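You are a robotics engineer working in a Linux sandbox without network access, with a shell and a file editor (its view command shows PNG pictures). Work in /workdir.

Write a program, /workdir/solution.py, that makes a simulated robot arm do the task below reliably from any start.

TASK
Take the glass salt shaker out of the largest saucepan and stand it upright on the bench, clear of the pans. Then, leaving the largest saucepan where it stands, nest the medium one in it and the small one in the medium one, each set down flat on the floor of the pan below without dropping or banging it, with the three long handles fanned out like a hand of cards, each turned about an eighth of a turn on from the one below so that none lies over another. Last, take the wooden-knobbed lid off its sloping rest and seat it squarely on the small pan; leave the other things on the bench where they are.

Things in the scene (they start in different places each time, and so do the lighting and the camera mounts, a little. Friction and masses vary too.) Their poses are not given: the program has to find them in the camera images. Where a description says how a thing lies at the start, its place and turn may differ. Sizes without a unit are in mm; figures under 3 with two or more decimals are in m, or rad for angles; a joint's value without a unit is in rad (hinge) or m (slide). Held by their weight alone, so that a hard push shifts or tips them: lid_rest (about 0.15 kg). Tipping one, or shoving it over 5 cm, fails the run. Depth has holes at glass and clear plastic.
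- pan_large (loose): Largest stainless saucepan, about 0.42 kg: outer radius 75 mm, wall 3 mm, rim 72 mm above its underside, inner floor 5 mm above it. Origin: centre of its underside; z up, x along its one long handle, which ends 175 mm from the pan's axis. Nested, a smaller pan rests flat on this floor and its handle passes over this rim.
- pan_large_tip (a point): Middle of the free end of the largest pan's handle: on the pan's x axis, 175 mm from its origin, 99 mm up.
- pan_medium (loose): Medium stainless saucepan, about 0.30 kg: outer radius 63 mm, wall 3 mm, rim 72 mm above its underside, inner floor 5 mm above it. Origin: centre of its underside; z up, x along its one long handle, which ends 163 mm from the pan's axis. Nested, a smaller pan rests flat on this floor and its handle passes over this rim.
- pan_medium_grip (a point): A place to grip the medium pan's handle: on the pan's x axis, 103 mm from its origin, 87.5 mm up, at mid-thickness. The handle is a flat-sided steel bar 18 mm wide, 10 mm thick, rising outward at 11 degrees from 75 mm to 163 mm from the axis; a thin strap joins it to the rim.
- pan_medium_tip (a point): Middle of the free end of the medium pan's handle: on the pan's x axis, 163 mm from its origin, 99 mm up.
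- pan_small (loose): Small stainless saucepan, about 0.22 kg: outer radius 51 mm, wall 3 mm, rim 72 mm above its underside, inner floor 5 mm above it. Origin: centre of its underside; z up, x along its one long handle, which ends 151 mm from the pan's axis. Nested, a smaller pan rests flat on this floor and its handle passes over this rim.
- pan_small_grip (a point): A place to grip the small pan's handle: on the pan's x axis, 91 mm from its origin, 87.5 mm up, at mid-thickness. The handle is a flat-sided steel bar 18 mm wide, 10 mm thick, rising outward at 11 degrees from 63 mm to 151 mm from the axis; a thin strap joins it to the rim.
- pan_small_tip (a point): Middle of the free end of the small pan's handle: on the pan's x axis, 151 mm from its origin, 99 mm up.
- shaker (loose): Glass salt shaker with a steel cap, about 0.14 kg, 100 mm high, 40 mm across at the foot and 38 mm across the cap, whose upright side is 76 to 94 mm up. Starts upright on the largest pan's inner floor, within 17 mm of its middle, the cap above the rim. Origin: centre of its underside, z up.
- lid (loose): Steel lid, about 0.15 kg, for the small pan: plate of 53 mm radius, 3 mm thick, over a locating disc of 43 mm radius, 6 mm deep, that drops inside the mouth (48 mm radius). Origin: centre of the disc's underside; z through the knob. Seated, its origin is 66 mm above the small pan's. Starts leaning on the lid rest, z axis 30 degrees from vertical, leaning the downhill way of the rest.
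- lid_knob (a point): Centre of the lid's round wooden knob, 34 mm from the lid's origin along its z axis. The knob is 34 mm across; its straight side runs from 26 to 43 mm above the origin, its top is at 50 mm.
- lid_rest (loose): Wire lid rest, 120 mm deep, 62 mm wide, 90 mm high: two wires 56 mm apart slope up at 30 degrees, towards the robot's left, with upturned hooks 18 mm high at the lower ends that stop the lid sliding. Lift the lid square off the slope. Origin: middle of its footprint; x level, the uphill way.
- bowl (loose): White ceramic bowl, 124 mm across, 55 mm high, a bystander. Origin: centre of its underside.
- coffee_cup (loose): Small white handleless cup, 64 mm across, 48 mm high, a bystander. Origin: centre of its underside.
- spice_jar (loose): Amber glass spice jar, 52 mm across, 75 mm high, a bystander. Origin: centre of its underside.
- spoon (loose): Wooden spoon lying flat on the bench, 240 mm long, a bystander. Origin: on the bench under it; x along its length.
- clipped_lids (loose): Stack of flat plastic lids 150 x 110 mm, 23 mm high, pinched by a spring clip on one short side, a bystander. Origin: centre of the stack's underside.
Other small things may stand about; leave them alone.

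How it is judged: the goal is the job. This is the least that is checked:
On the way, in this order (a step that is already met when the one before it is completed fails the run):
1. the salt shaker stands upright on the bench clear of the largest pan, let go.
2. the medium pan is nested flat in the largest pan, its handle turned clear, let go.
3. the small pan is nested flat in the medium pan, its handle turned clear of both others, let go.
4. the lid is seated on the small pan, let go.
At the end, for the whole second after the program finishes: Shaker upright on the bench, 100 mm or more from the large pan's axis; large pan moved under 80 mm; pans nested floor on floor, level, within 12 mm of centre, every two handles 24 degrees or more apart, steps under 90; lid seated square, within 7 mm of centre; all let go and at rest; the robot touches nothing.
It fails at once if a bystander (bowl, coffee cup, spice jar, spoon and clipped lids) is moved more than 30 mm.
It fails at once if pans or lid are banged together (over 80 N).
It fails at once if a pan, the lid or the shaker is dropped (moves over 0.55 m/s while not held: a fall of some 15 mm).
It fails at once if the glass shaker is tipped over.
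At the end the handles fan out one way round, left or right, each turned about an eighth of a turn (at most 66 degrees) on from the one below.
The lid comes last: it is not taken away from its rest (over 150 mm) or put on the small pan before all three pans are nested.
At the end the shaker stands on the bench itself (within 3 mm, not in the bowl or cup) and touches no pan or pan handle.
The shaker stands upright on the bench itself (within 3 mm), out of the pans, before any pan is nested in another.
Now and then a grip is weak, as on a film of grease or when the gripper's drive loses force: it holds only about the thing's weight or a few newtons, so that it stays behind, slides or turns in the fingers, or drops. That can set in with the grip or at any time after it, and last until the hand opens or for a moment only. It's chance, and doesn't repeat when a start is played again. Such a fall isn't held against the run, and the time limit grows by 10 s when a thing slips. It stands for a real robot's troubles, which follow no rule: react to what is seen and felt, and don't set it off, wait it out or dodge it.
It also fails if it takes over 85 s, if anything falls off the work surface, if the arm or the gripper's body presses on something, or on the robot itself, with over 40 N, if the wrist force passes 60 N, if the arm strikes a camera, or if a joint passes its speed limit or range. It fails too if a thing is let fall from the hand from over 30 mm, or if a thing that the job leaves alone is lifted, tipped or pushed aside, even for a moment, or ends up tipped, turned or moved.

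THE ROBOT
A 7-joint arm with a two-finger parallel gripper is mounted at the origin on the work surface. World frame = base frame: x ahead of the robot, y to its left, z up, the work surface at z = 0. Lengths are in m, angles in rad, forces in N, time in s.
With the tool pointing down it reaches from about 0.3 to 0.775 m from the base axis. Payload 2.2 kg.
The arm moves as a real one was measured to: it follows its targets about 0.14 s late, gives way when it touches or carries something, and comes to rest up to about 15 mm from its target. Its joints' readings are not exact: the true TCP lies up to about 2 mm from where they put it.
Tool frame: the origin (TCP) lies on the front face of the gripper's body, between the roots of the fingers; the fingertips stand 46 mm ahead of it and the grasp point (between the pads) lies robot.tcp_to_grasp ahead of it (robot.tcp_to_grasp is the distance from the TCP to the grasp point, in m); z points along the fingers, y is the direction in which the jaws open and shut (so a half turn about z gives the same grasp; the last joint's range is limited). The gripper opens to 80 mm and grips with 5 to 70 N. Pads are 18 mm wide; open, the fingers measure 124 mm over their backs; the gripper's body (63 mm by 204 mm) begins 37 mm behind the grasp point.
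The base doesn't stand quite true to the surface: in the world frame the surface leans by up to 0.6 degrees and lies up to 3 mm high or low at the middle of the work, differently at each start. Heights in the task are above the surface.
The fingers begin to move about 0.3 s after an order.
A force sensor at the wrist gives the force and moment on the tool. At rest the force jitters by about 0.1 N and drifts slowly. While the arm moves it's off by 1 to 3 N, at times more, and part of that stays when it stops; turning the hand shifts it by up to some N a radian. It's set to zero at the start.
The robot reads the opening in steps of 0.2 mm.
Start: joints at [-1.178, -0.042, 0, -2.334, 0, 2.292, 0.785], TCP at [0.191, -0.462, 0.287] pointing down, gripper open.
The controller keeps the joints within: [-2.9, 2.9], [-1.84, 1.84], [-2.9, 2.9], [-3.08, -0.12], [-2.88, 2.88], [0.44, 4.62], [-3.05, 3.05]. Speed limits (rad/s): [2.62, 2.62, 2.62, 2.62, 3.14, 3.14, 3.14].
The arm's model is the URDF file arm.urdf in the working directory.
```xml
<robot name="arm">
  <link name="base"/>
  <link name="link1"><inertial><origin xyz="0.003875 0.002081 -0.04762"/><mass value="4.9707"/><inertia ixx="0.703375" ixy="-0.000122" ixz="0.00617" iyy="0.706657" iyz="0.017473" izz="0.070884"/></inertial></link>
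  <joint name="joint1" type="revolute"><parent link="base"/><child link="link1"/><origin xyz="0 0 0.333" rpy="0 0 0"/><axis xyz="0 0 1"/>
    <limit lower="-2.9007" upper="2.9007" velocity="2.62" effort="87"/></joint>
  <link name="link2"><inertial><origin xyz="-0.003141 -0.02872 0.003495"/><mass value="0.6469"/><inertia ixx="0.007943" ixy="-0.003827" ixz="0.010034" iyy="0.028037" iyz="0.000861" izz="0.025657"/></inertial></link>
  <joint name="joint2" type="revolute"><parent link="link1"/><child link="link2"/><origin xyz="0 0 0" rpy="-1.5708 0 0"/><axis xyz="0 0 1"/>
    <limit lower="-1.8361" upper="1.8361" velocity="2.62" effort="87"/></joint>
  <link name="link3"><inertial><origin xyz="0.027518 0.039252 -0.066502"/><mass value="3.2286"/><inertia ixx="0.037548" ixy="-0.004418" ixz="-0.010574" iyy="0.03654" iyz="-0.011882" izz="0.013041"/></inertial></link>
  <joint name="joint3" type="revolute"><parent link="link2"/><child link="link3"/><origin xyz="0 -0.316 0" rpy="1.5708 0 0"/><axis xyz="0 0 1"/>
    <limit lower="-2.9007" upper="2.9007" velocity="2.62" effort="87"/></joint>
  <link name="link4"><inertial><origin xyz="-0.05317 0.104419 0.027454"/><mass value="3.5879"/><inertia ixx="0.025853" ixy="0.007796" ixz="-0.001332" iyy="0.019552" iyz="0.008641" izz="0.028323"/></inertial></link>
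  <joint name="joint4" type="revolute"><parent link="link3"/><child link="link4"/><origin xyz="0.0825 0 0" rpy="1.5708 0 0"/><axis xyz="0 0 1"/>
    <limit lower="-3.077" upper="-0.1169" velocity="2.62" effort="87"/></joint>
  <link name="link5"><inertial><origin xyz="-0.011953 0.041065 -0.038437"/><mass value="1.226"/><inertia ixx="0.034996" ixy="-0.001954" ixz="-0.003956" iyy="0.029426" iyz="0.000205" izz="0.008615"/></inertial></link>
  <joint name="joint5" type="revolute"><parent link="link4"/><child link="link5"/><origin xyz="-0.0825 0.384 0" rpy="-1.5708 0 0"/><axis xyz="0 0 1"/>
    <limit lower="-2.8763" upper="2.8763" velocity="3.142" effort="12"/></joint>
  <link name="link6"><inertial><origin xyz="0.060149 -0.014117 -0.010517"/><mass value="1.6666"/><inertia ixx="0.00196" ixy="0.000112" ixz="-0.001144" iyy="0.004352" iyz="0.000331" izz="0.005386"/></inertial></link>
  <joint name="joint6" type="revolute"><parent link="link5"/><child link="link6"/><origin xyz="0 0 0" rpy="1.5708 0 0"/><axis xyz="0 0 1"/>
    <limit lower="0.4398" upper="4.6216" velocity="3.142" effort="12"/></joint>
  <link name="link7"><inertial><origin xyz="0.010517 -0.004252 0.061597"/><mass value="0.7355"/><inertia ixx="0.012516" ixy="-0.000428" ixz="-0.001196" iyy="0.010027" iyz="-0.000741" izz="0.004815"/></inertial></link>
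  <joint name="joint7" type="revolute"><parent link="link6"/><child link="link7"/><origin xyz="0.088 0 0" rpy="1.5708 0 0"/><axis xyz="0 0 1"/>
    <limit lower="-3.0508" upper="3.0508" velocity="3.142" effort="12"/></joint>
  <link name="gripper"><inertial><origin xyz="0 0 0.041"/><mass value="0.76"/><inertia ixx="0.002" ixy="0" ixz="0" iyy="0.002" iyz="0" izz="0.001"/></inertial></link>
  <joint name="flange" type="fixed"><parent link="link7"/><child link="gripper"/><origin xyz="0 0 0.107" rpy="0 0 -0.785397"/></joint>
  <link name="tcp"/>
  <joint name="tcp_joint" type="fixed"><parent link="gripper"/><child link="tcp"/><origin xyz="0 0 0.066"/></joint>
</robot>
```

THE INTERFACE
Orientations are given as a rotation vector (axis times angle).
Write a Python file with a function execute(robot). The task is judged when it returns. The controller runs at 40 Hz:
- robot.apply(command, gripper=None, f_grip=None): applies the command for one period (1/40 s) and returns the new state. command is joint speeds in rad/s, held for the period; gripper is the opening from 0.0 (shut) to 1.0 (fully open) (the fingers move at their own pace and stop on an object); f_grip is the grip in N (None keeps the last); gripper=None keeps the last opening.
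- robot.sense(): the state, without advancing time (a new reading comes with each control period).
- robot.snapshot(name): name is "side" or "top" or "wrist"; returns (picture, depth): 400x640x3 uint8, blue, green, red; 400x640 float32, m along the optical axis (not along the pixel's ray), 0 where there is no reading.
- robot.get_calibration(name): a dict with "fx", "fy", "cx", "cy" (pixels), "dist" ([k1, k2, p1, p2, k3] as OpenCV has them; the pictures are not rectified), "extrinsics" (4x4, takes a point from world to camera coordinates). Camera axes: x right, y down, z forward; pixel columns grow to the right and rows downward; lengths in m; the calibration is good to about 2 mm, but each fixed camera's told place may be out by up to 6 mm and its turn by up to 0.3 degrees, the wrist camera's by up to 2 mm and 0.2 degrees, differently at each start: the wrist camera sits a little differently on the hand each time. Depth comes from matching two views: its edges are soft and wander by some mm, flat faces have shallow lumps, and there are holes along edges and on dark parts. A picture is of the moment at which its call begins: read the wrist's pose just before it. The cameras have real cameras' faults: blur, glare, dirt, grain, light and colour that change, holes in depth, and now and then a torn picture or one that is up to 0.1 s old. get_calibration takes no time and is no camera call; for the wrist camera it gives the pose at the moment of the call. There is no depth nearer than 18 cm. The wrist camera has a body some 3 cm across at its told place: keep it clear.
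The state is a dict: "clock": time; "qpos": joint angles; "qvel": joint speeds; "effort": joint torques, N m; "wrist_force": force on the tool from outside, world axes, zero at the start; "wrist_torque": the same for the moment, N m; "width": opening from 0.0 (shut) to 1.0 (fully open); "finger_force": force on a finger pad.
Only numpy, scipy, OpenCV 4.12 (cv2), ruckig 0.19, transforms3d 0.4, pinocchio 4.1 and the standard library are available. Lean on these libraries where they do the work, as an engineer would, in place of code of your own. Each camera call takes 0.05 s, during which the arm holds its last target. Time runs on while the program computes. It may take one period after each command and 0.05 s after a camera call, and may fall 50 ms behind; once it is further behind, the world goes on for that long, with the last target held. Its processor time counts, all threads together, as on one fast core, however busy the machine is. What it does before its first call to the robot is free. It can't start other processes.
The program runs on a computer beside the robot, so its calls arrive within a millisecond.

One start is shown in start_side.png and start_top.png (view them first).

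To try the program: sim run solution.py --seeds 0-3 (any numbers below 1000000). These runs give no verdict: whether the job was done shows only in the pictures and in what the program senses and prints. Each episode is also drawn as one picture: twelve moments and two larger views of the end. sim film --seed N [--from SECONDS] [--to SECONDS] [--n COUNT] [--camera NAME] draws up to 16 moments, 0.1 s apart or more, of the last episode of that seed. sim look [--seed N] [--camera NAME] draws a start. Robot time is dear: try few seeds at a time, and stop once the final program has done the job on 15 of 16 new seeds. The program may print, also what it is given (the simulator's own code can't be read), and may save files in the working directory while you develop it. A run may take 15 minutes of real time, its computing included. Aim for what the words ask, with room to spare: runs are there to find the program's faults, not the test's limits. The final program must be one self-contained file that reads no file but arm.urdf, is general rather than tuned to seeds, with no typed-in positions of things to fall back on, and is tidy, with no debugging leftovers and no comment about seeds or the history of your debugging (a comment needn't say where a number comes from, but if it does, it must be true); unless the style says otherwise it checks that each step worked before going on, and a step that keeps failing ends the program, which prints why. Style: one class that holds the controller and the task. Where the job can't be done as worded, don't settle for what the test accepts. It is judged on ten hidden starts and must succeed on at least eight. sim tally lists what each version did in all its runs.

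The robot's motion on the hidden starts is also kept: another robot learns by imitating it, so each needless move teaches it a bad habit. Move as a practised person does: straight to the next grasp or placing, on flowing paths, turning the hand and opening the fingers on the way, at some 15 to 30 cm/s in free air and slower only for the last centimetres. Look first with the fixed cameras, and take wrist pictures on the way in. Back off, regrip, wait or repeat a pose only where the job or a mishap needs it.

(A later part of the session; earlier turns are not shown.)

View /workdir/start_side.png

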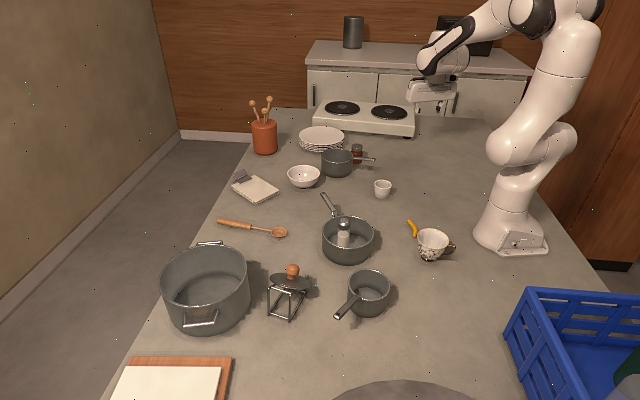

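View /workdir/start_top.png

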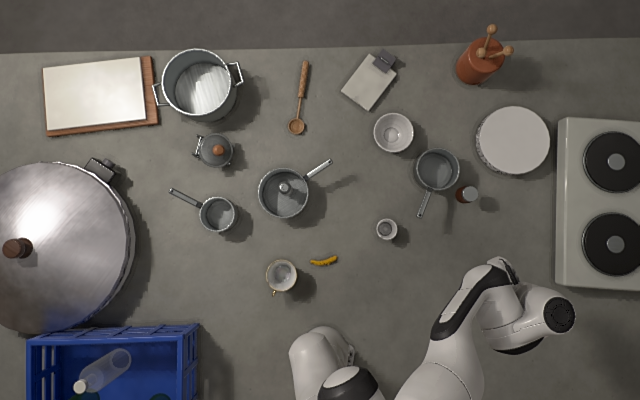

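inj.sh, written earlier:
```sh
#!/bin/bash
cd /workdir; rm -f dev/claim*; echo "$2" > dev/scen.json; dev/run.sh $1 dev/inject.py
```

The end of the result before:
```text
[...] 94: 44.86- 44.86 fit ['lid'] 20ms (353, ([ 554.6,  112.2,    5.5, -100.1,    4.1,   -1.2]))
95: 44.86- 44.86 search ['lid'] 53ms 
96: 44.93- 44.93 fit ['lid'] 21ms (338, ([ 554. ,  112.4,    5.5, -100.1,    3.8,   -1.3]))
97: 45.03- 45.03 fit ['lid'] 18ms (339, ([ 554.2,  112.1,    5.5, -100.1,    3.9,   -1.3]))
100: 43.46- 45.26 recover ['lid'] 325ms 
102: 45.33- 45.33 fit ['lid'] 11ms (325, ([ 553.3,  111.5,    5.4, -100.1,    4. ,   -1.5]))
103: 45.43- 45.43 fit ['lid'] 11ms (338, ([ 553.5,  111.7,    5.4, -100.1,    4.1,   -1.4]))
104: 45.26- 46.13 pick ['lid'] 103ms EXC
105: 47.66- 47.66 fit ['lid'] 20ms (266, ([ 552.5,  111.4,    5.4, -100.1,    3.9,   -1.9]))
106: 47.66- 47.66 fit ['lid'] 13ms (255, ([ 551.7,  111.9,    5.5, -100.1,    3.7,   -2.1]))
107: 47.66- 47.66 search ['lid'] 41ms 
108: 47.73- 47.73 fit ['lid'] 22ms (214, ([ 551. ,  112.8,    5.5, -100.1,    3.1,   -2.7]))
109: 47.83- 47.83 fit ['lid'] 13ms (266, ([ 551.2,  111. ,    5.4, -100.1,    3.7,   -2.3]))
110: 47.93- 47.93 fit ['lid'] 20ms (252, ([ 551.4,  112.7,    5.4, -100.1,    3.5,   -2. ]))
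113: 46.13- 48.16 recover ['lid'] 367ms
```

```bash
cd /workdir && export OMP_NUM_THREADS=1; python3 dev/refit.py 0 5 6 7 8 16 2>&1 | awk '{print}' | cut -c1-120 | tail -70; python3 dev/refit.py 15 | tail -32 | cut -c1-120
```

```text
Traceback (most recent call last):
  File "/workdir/dev/refit.py", line 9, in <module>
    for i,n,p0,(s0,p1) in L['fits']:
               ^^^^^^^
ValueError: too many values to unpack (expected 2)
Traceback (most recent call last):
  File "/workdir/dev/refit.py", line 8, in <module>
    tops=[p for p in L['pics'] if p[0]=='top']; r.D['top']=r.D['top2']=tops[0][2:]; c.rays['top']=c.pixel_rays('top',1); c.survey(); N={t.name:t for t in c.things}; T=[]
                                                                                                                         ~~~~~~~~^^
  File "/workdir/solution.py", line 423, in survey
    points, colours = self.top_view()
                      ~~~~~~~~~~~~~^^
  File "/workdir/solution.py", line 419, in top_view
    return points[seen], cv2.blur(pictures[-1], (3, 3))[seen].astype(float)
                         ~~~~~~~~^^^^^^^^^^^^^^^^^^^^^^
cv2.error: OpenCV(4.12.0) /io/opencv/modules/imgproc/src/box_filter.dispatch.cpp:370: error: (-215:Assertion failed) !_src.empty() in function 'boxFilter'
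```

```bash
cd /workdir && sed -i "s|cur\[0\]\[4\]/np.float32(2e4))|cur[0][4]/np.float32(2e4 if cur[0][4].dtype=='u2' else 1))|" dev/refit.py; OMP_NUM_THREADS=1 python3 dev/refit.py 5 6 7 8 13 14 16 15
```

```text
5 20
6 20
7 22
8 25
13 37
14 33
16 52
15 39.31 lid 350 0 [548.2 106.7   5.2]
15 39.31 lid 373 0 [548.5 108.7   5. ]
15 39.38 lid 363 0 [549.  110.6   5.3]
15 39.48 lid 361 0 [548.6 110.7   5. ]
15 39.58 lid 410 0 [551.8 111.    5.3]
15 39.68 lid 374 0 [550.1 112.7   5.3]
15 39.78 lid 373 0 [549.7 111.9   4.9]
15 39.88 lid 369 0 [550.5 113.3   5.2]
15 42.11 lid 396 0 [554.9 111.4   5.5]
15 42.11 lid 387 0 [555.3 111.7   5.7]
15 42.18 lid 378 0 [554.6 111.2   5.5]
15 42.28 lid 391 0 [554.6 111.5   5.5]
15 42.58 lid 388 0 [555.3 112.1   5.4]
15 42.68 lid 376 0 [554.  112.1   5.5]
15 42.78 lid 373 0 [554.8 112.    5.5]
15 44.81 lid 354 0 [554.3 111.6   5.4]
15 44.81 lid 353 0 [554.7 111.9   5.4]
15 44.88 lid 338 0 [554.2 112.7   5.6]
15 44.98 lid 339 0 [554.2 112.    5.5]
15 45.28 lid 325 0 [553.5 111.8   5.5]
15 45.38 lid 338 0 [553.7 111.5   5.4]
15 47.61 lid 266 0 [552.6 111.3   5.5]
15 47.61 lid 255 0 [552.5 111.8   5.5]
15 47.68 lid 214 0 [548.3 110.5   5.3]
15 47.78 lid 266 0 [549.8 109.5   5.3]
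15 47.88 lid 252 0 [552.1 112.6   5.4]
15 58
```

```bash
cd /workdir && sed -i "s/(kind=='blip' and t-s\['t0'\]<delay+.15)/(kind[:4]=='blip' and t-s['t0']<delay+.025*int(kind[4:])-.01)/; s/if kind!='weak': L/if kind=='grease': L/" dev/inject.py && dev/inj.sh 9-12 '[[["medium pan","blip3",1.0],["lid","blip4",0.8]],[["shaker","blip5",0.8],["small pan","blip3",1.3]],[["medium pan","grease",1.0],["lid","drop",2.0]],[["medium pan","blip6",1.4],["small pan","drop",0.9]]]'
```

```text
seed 9: ran (57.5 s, 1.75 s of it while the program computed)
  peaks (forces smoothed over 0.04 s; joint_speed as a share of its limit): {'wrist_N': 15.45, 'joint_speed': 0.38}
  printed:
    scenario [['medium pan', 'grease', 1.0], ['lid', 'drop', 2.0]]
    At 11.9 s the medium pan turned in the fingers.
    At 35.2 s the lid was in the fingers' way.
    At 41.6 s the lid slipped out of the fingers.
    At 46.8 s the lid was held too weakly.
    record 20 pics 53 final (from large): [ -0.6  -0.6   5.6 -46. ] [ -7.   -4.6  10.7 -88.8] [  40.9 -146.5    0.5  -50. ] [ -9.4  -5.1  76.4 172.9]
seed 10: ran (41.43 s, 1.7 s of it while the program computed)
  peaks (forces smoothed over 0.04 s; joint_speed as a share of its limit): {'wrist_N': 11.59, 'joint_speed': 0.69}
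  printed:
    scenario [['medium pan', 'blip6', 1.4], ['small pan', 'drop', 0.9]]
    At 13.2 s the medium pan was held too weakly.
    At 28.8 s the small pan slipped out of the fingers.
    At 32.1 s the small pan was in the fingers' way.
    At 35.2 s the small pan was in the fingers' way.
    At 38.2 s the small pan was in the fingers' way.
    Stopped: the small pan was in the fingers' way, after 4 tries.
    record 19 pics 43 final (from large): [-1.  -0.7  5.  44.5] [-142.6 -207.1    1.5  163. ] [112.9  81.1  -0.7 147.7] [ -32.4 -241.    55.3   77.7]
seed 11: ran (37.65 s, 0.92 s of it while the program computed)
  peaks (forces smoothed over 0.04 s; joint_speed as a share of its limit): {'wrist_N': 6.64, 'joint_speed': 0.48}
  printed:
    scenario [['medium pan', 'blip3', 1.0], ['lid', 'blip4', 0.8]]
    At 11.8 s the medium pan was held too weakly.
    At 26.0 s the lid was held too weakly.
    record 17 pics 28 final (from large): [ 0.7 -3.3  5.8 44.7] [-0.1 -2.2 10.4 90.8] [-175.4   43.8   -1.5   80.7] [-0.6 -0.8 75.9  7. ]
seed 12: ran (40.04 s, 0.82 s of it while the program computed)
  peaks (forces smoothed over 0.04 s; joint_speed as a share of its limit): {'wrist_N': 7.89, 'joint_speed': 0.42}
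  printed:
    scenario [['shaker', 'blip5', 0.8], ['small pan', 'blip3', 1.3]]
    At 19.1 s the small pan was held too weakly.
    record 18 pics 33 final (from large): [  0.1  -1.2   5.5 -45.3] [  0.7  -0.6   9.9 -89.7] [-143.7   93.9   -1.9  -16. ] [  0.6   0.1  75.9 -86. ]
seed 9 drawn, picture: /workdir/pics/film_34_9.png
seed 10 drawn, picture: /workdir/pics/film_34_10.png
seed 11 drawn, picture: /workdir/pics/film_34_11.png
seed 12 drawn, picture: /workdir/pics/film_34_12.png
4 run
```

View /workdir/pics/film_34_9.png

View /workdir/pics/film_34_10.png

```bash
cd /workdir && for k in 17 18 19 20; do echo == $k; grep -v " fit " ev/r$k.txt | cut -c1-150 | awk '$1+0>9'; done; sim tally | tail -3
```

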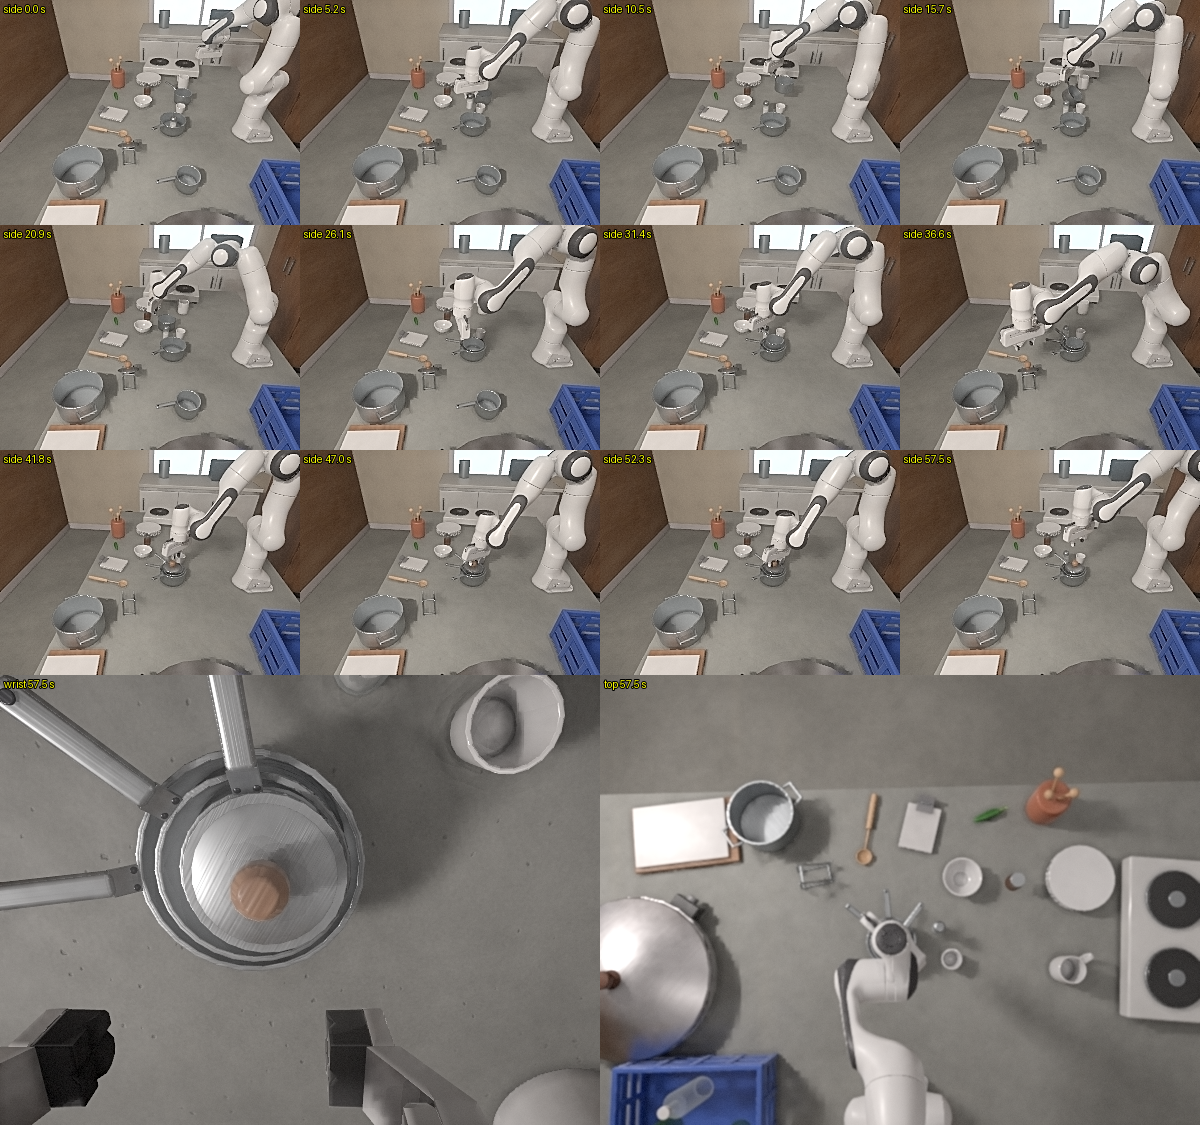

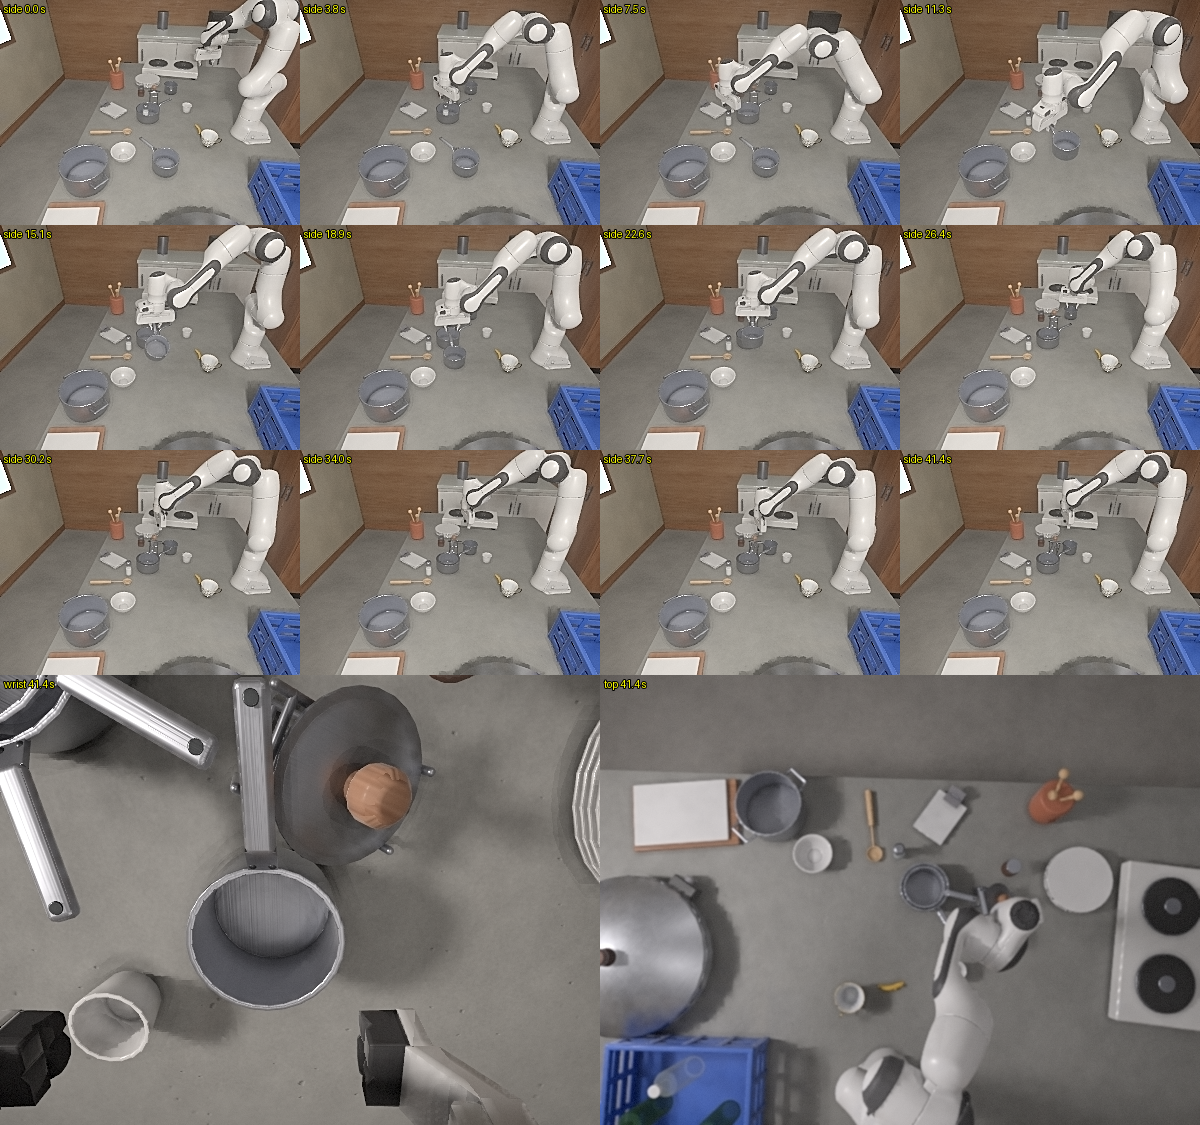

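```text
== 17
  9.21-  9.21 carry_path ['medium pan'] 29ms [(([409.1, 196.7, 180.2]), 0.5), (([628.7, -24. , 180.2]), 0.5)]
  9.21-  9.48 secure ['medium pan'] 14ms 
  9.48- 10.51 follow [] 71ms EXC
 11.73- 11.96 see_hold ['medium pan'] 210ms (([1.9, 0.6, 0. ]), np.float64(-10.185483356533908))
 10.51- 11.96 regain ['medium pan'] 289ms 
 11.96- 11.96 carry_path ['medium pan'] 8ms [(([502.1, 103.2, 256. ]), 0.5), (([630.6, -24.6, 256. ]), 0.8)]
 11.96- 12.63 follow [] 34ms 
 12.63- 14.38 lower ['medium pan'] 85ms (None, ([-0.1, -0.9,  0.3]))
 14.41- 14.41 plan [] 41ms (np.float64(45.0), [([-20. , 189.3]), ([180., 180.])])
 14.41- 15.33 withdraw ['medium pan'] 43ms 
 15.68- 17.71 pick ['small pan'] 158ms 
 17.71- 17.77 carry_path ['small pan'] 73ms [(([ 414.2, -329.9,  212.7]), 0.65), (([648.5,  44.9, 212.7]), 0.65)]
 17.77- 18.00 secure ['small pan'] 10ms 
 18.00- 20.35 follow [] 112ms 
 20.35- 21.75 lower ['small pan'] 71ms (None, ([-0. ,  0.3,  1. ]))
 21.77- 21.77 plan [] 27ms (np.float64(45.0), [([180., 180.])])
 21.77- 22.70 withdraw ['small pan'] 45ms 
 23.05- 24.93 pick ['lid'] 177ms 
 24.93- 24.93 carry_path ['lid'] 18ms [(([579.3, 241.6, 105.7]), 0.25), (([579.3, 241.6, 143.3]), 0.8), (([549.9,  30.5, 143.3]), 0.5)]
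 24.93- 25.20 secure ['lid'] 12ms 
 25.20- 26.02 follow [] 42ms EXC
 26.02- 26.02 regain ['lid'] 0ms 
 26.30- 26.75 follow [] 21ms 
 26.75- 27.70 lower ['lid'] 73ms (None, ([-0.4, -0.9, -0.9]))
 26.30- 27.70 put_aside ['lid'] 96ms 
 29.82- 29.82 search ['lid'] 24ms 
 26.02- 30.02 recover ['lid'] 293ms 
 30.02- 30.02 plan [] 29ms (np.float64(45.0), [([180., 180.])])
 30.02- 31.80 pick ['lid'] 132ms 
 31.80- 31.80 carry_path ['lid'] 15ms [(([580. , 241.7, 103.9]), 0.25), (([580. , 241.7, 143.3]), 0.8), (([549.9,  30.5, 143.3]), 0.5)]
 31.80- 32.08 secure ['lid'] 12ms 
 32.08- 33.85 follow [] 106ms 
 33.85- 34.88 lower ['lid'] 54ms (None, ([-0.8,  0.1, -1.4]))
 34.90- 35.83 withdraw ['lid'] 44ms 
== 18
  9.34-  9.34 carry_path ['medium pan'] 53ms [(([452.5, 319.7, 187.1]), 0.5), (([636.9,  32. , 187.1]), 0.5)]
  9.34-  9.62 secure ['medium pan'] 14ms 
  9.62- 11.27 follow [] 103ms 
 11.27- 12.54 lower ['medium pan'] 78ms (None, ([-0.1, -0.2,  0.7]))
 12.57- 12.57 plan [] 44ms (np.float64(-45.0), [([ 24., 106.]), ([90., 90.])])
 12.57- 13.49 withdraw ['medium pan'] 42ms 
 13.79- 16.37 pick ['small pan'] 155ms 
 16.37- 16.37 carry_path ['small pan'] 41ms [(([ 453.2, -451.7,  200.6]), 0.5), (([566.7, -10.7, 200.6]), 0.5)]
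 16.37- 16.64 secure ['small pan'] 11ms 
 16.64- 17.97 follow [] 67ms EXC
 19.07- 19.24 see_hold ['small pan'] 168ms (([-0.4, -0.8,  0. ]), np.float64(-27.511211435381668))
 17.97- 19.24 regain ['small pan'] 228ms 
 19.64- 19.87 see_hold ['small pan'] 198ms (([-0.8, -0.9,  0. ]), np.float64(-27.05973307291667))
 19.87- 19.87 free_spot ['small pan'] 9ms 
 19.87- 20.69 follow [] 36ms 
 22.17- 23.62 follow [] 83ms 
 20.69- 23.74 lay_down ['small pan'] 161ms 
 19.37- 23.74 put_aside ['small pan'] 428ms 
 25.59- 25.59 search ['small pan'] 27ms 
 19.24- 25.79 recover ['small pan'] 610ms 
 25.79- 25.79 plan [] 46ms (np.float64(-45.0), [([ 62.4, 105.7]), ([90., 90.])])
 25.79- 27.17 pick ['small pan'] 103ms 
 27.17- 27.17 carry_path ['small pan'] 25ms [(([ 396.6, -351. ,  192.6]), 0.5), (([566.7, -10.7, 192.6]), 0.5)]
 27.17- 27.44 secure ['small pan'] 12ms 
 27.44- 29.24 follow [] 126ms 
 29.24- 30.54 lower ['small pan'] 97ms (None, ([-0.1,  0.3, -0.4]))
 30.57- 30.57 plan [] 56ms (np.float64(-45.0), [([90., 90.])])
 30.57- 31.49 withdraw ['small pan'] 57ms 
 31.94- 34.27 pick ['lid'] 189ms 
 34.27- 34.27 carry_path ['lid'] 17ms [(([600.9, 285.8, 108.4]), 0.25), (([600.9, 285.8, 147. ]), 0.8), (([540.5,  85.3, 147. ]), 0.5)]
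 34.27- 34.54 secure ['lid'] 16ms 
 34.54- 36.24 follow [] 103ms 
 36.24- 37.24 lower ['lid'] 65ms (None, ([-0.5,  0.2, -0.5]))
 37.27- 38.19 withdraw ['lid'] 63ms 
== 19
 10.28- 10.28 carry_path ['medium pan'] 32ms [(([546.8, 238.2, 183.6]), 0.5), (([ 557.7, -196.6,  183.6]), 0.5)]
 10.28- 10.55 secure ['medium pan'] 13ms 
 10.55- 12.00 follow [] 114ms EXC
 13.20- 13.32 see_hold ['medium pan'] 136ms (([-1.4,  0.6,  0. ]), np.float64(-29.41330609216763))
 12.00- 13.32 regain ['medium pan'] 202ms 
 13.78- 13.95 see_hold ['medium pan'] 160ms (([-1.4,  0.5,  0. ]), np.float64(-29.36192006719858))
 13.95- 13.95 free_spot ['medium pan'] 11ms 
 13.95- 14.62 follow [] 31ms 
 16.02- 17.70 follow [] 95ms 
 14.62- 17.88 lay_down ['medium pan'] 173ms 
 13.50- 17.88 put_aside ['medium pan'] 397ms 
 19.70- 19.70 search ['medium pan'] 43ms 
 13.32- 19.90 recover ['medium pan'] 642ms 
 19.90- 20.03 plan [] 176ms (np.float64(45.0), [([105.9,  77.3]), ([ 86. , -57.7]), ([-45., -45.])])
 20.03- 21.41 pick ['medium pan'] 113ms 
 21.41- 21.41 carry_path ['medium pan'] 24ms [(([555.2, -12.5, 183.6]), 0.5), (([ 557.7, -196.6,  183.6]), 0.5)]
 21.41- 21.68 secure ['medium pan'] 10ms 
 21.68- 22.78 follow [] 77ms 
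 22.78- 24.08 lower ['medium pan'] 77ms (None, ([-0.5, -0.4, -0. ]))
 24.11- 24.17 plan [] 73ms (np.float64(45.0), [([ 86. , -57.7]), ([-45., -45.])])
 24.17- 25.02 withdraw ['medium pan'] 60ms 
 25.57- 26.94 pick ['small pan'] 108ms 
 26.94- 27.02 carry_path ['small pan'] 106ms [(([ 430.4, -365.4,  215.4]), 0.65), (([ 630.2, -186.9,  215.4]), 0.65)]
 27.02- 27.22 secure ['small pan'] 12ms 
 27.22- 28.44 follow [] 84ms EXC
 28.44- 28.77 regain ['small pan'] 17ms EXC
 30.79- 30.79 search ['small pan'] 38ms 
 28.77- 30.99 recover ['small pan'] 222ms 
 30.99- 30.99 plan [] 46ms (np.float64(45.0), [([ 15. , -58.2]), ([-45., -45.])])
 30.99- 32.12 pick ['small pan'] 108ms EXC
 33.82- 33.82 search ['small pan'] 27ms 
 32.12- 34.02 recover ['small pan'] 199ms 
 34.02- 34.07 plan [] 79ms (np.float64(45.0), [([ 15. , -58.2]), ([-45., -45.])])
 34.07- 35.19 pick ['small pan'] 111ms EXC
 36.84- 36.84 search ['small pan'] 59ms 
 35.19- 37.04 recover ['small pan'] 246ms 
 37.04- 37.04 plan [] 41ms (np.float64(45.0), [([ 15. , -58.2]), ([-45., -45.])])
 37.04- 38.17 pick ['small pan'] 102ms EXC
 39.82- 39.82 search ['small pan'] 23ms 
 38.17- 40.02 recover ['small pan'] 201ms 
== 20
  9.47-  9.53 carry_path ['medium pan'] 58ms [(([ 426.1, -377.9,  207.2]), 0.65), (([525.8,  18.1, 207.2]), 0.65)]
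  9.53-  9.75 secure ['medium pan'] 13ms 
  9.75- 10.80 follow [] 64ms EXC
 11.85- 12.03 see_hold ['medium pan'] 133ms (([0.8, 1.7, 0. ]), np.float64(-54.87062355324075))
 10.80- 12.03 regain ['medium pan'] 202ms 
 12.43- 12.55 see_hold ['medium pan'] 114ms (([0.4, 1.4, 0. ]), np.float64(-54.75839120370371))
 12.55- 12.60 free_spot ['medium pan'] 11ms 
 12.60- 13.50 follow [] 45ms 
 14.72- 17.62 follow [] 176ms 
 13.50- 17.75 lay_down ['medium pan'] 241ms 
 12.15- 17.75 put_aside ['medium pan'] 433ms 
 19.57- 19.57 search ['medium pan'] 22ms 
 12.03- 19.77 recover ['medium pan'] 596ms 
 19.77- 19.89 plan [] 121ms (np.float64(-45.0), [([-21.8,   5. ]), ([ 28., -40.]), ([-45., -45.])])
 19.89- 21.27 pick ['medium pan'] 97ms 
 21.27- 21.32 carry_path ['medium pan'] 51ms [(([ 557.7, -321.5,  207.2]), 0.65), (([525.8,  18.1, 207.2]), 0.65)]
 21.32- 21.54 secure ['medium pan'] 10ms 
 21.54- 22.97 follow [] 103ms 
 22.97- 24.44 lower ['medium pan'] 86ms (None, ([-0.3,  0.4,  0.1]))
 24.47- 24.52 plan [] 53ms (np.float64(-45.0), [([ 28., -40.]), ([-45., -45.])])
 24.52- 25.39 withdraw ['medium pan'] 57ms 
 25.74- 28.17 pick ['small pan'] 231ms 
 28.17- 28.17 carry_path ['small pan'] 33ms [(([462.1, 444.3, 191.5]), 0.5), (([503.4, -55.8, 191.5]), 0.5)]
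 28.17- 28.44 secure ['small pan'] 12ms 
 28.44- 30.69 follow [] 148ms 
 30.69- 31.99 lower ['small pan'] 68ms (None, ([-0.4, -0.4, -0.2]))
 32.02- 32.02 plan [] 30ms (np.float64(-45.0), [([-45., -45.])])
 32.02- 32.94 withdraw ['small pan'] 46ms 
 33.24- 35.17 pick ['lid'] 240ms EXC
 37.04- 37.04 search ['lid'] 20ms 
 35.17- 37.24 recover ['lid'] 183ms 
 37.24- 37.24 plan [] 35ms (np.float64(-45.0), [([-45., -45.])])
 37.24- 38.97 pick ['lid'] 138ms 
 38.97- 38.97 carry_path ['lid'] 46ms [(([662.3, 210.1, 106.3]), 0.25), (([662.3, 210.1, 162.6]), 0.8), (([422.2,   5.1, 162.6]), 0.5)]
 38.97- 39.24 secure ['lid'] 14ms 
 39.24- 41.49 follow [] 120ms 
 41.49- 41.64 lower ['lid'] 12ms ('EXC', ([240.1, 205. ,  52. ]))
 41.64- 41.64 regain ['lid'] 0ms 
 43.99- 44.46 search ['lid'] 556ms 
 41.64- 44.86 recover ['lid'] 818ms 
 44.86- 44.86 plan [] 50ms (np.float64(-45.0), [([-45., -45.])])
 44.86- 46.38 pick ['lid'] 166ms 
 46.38- 46.38 carry_path ['lid'] 24ms [(([427.5,  10.2, 138.4]), 0.25), (([427.5,  10.2, 154.4]), 0.3), (([422.6,   4.5, 154.4]), 0.3)]
 46.38- 46.66 secure ['lid'] 16ms 
 46.66- 46.83 follow [] 13ms EXC
 46.83- 46.83 regain ['lid'] 0ms 
 47.11- 47.11 follow [] 0ms 
 47.11- 48.23 lower ['lid'] 104ms (None, ([-0.2, -0.2, -9.9]))
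 47.11- 48.23 put_aside ['lid'] 107ms 
 50.41- 50.41 search ['lid'] 28ms 
 46.83- 50.91 recover ['lid'] 390ms 
 50.91- 50.91 plan [] 32ms (np.float64(-45.0), [([-45., -45.])])
 50.91- 52.31 pick ['lid'] 145ms 
 52.31- 52.31 carry_path ['lid'] 13ms [(([424.9,   8.8, 138.5]), 0.25), (([424.9,   8.8, 154.5]), 0.3), (([423.2,   4.7, 154.5]), 0.3)]
 52.31- 52.58 secure ['lid'] 14ms 
 52.58- 53.58 follow [] 79ms 
 53.58- 54.61 lower ['lid'] 75ms (None, ([-0. , -0.1,  0.2]))
 54.63- 55.56 withdraw ['lid'] 43ms 
version 8, dev/droop.py: 2 runs, on seeds 3,5; peak wrist force 6 N, highest fall 0 mm, largest shift of a thing to be left alone 0 mm
version 9, dev/recorded.py: 4 runs, on seeds 9-12; peak wrist force 15 N, highest fall 77 mm, largest shift of a thing to be left alone 21 mm
The program as it stands hasn't run.
```

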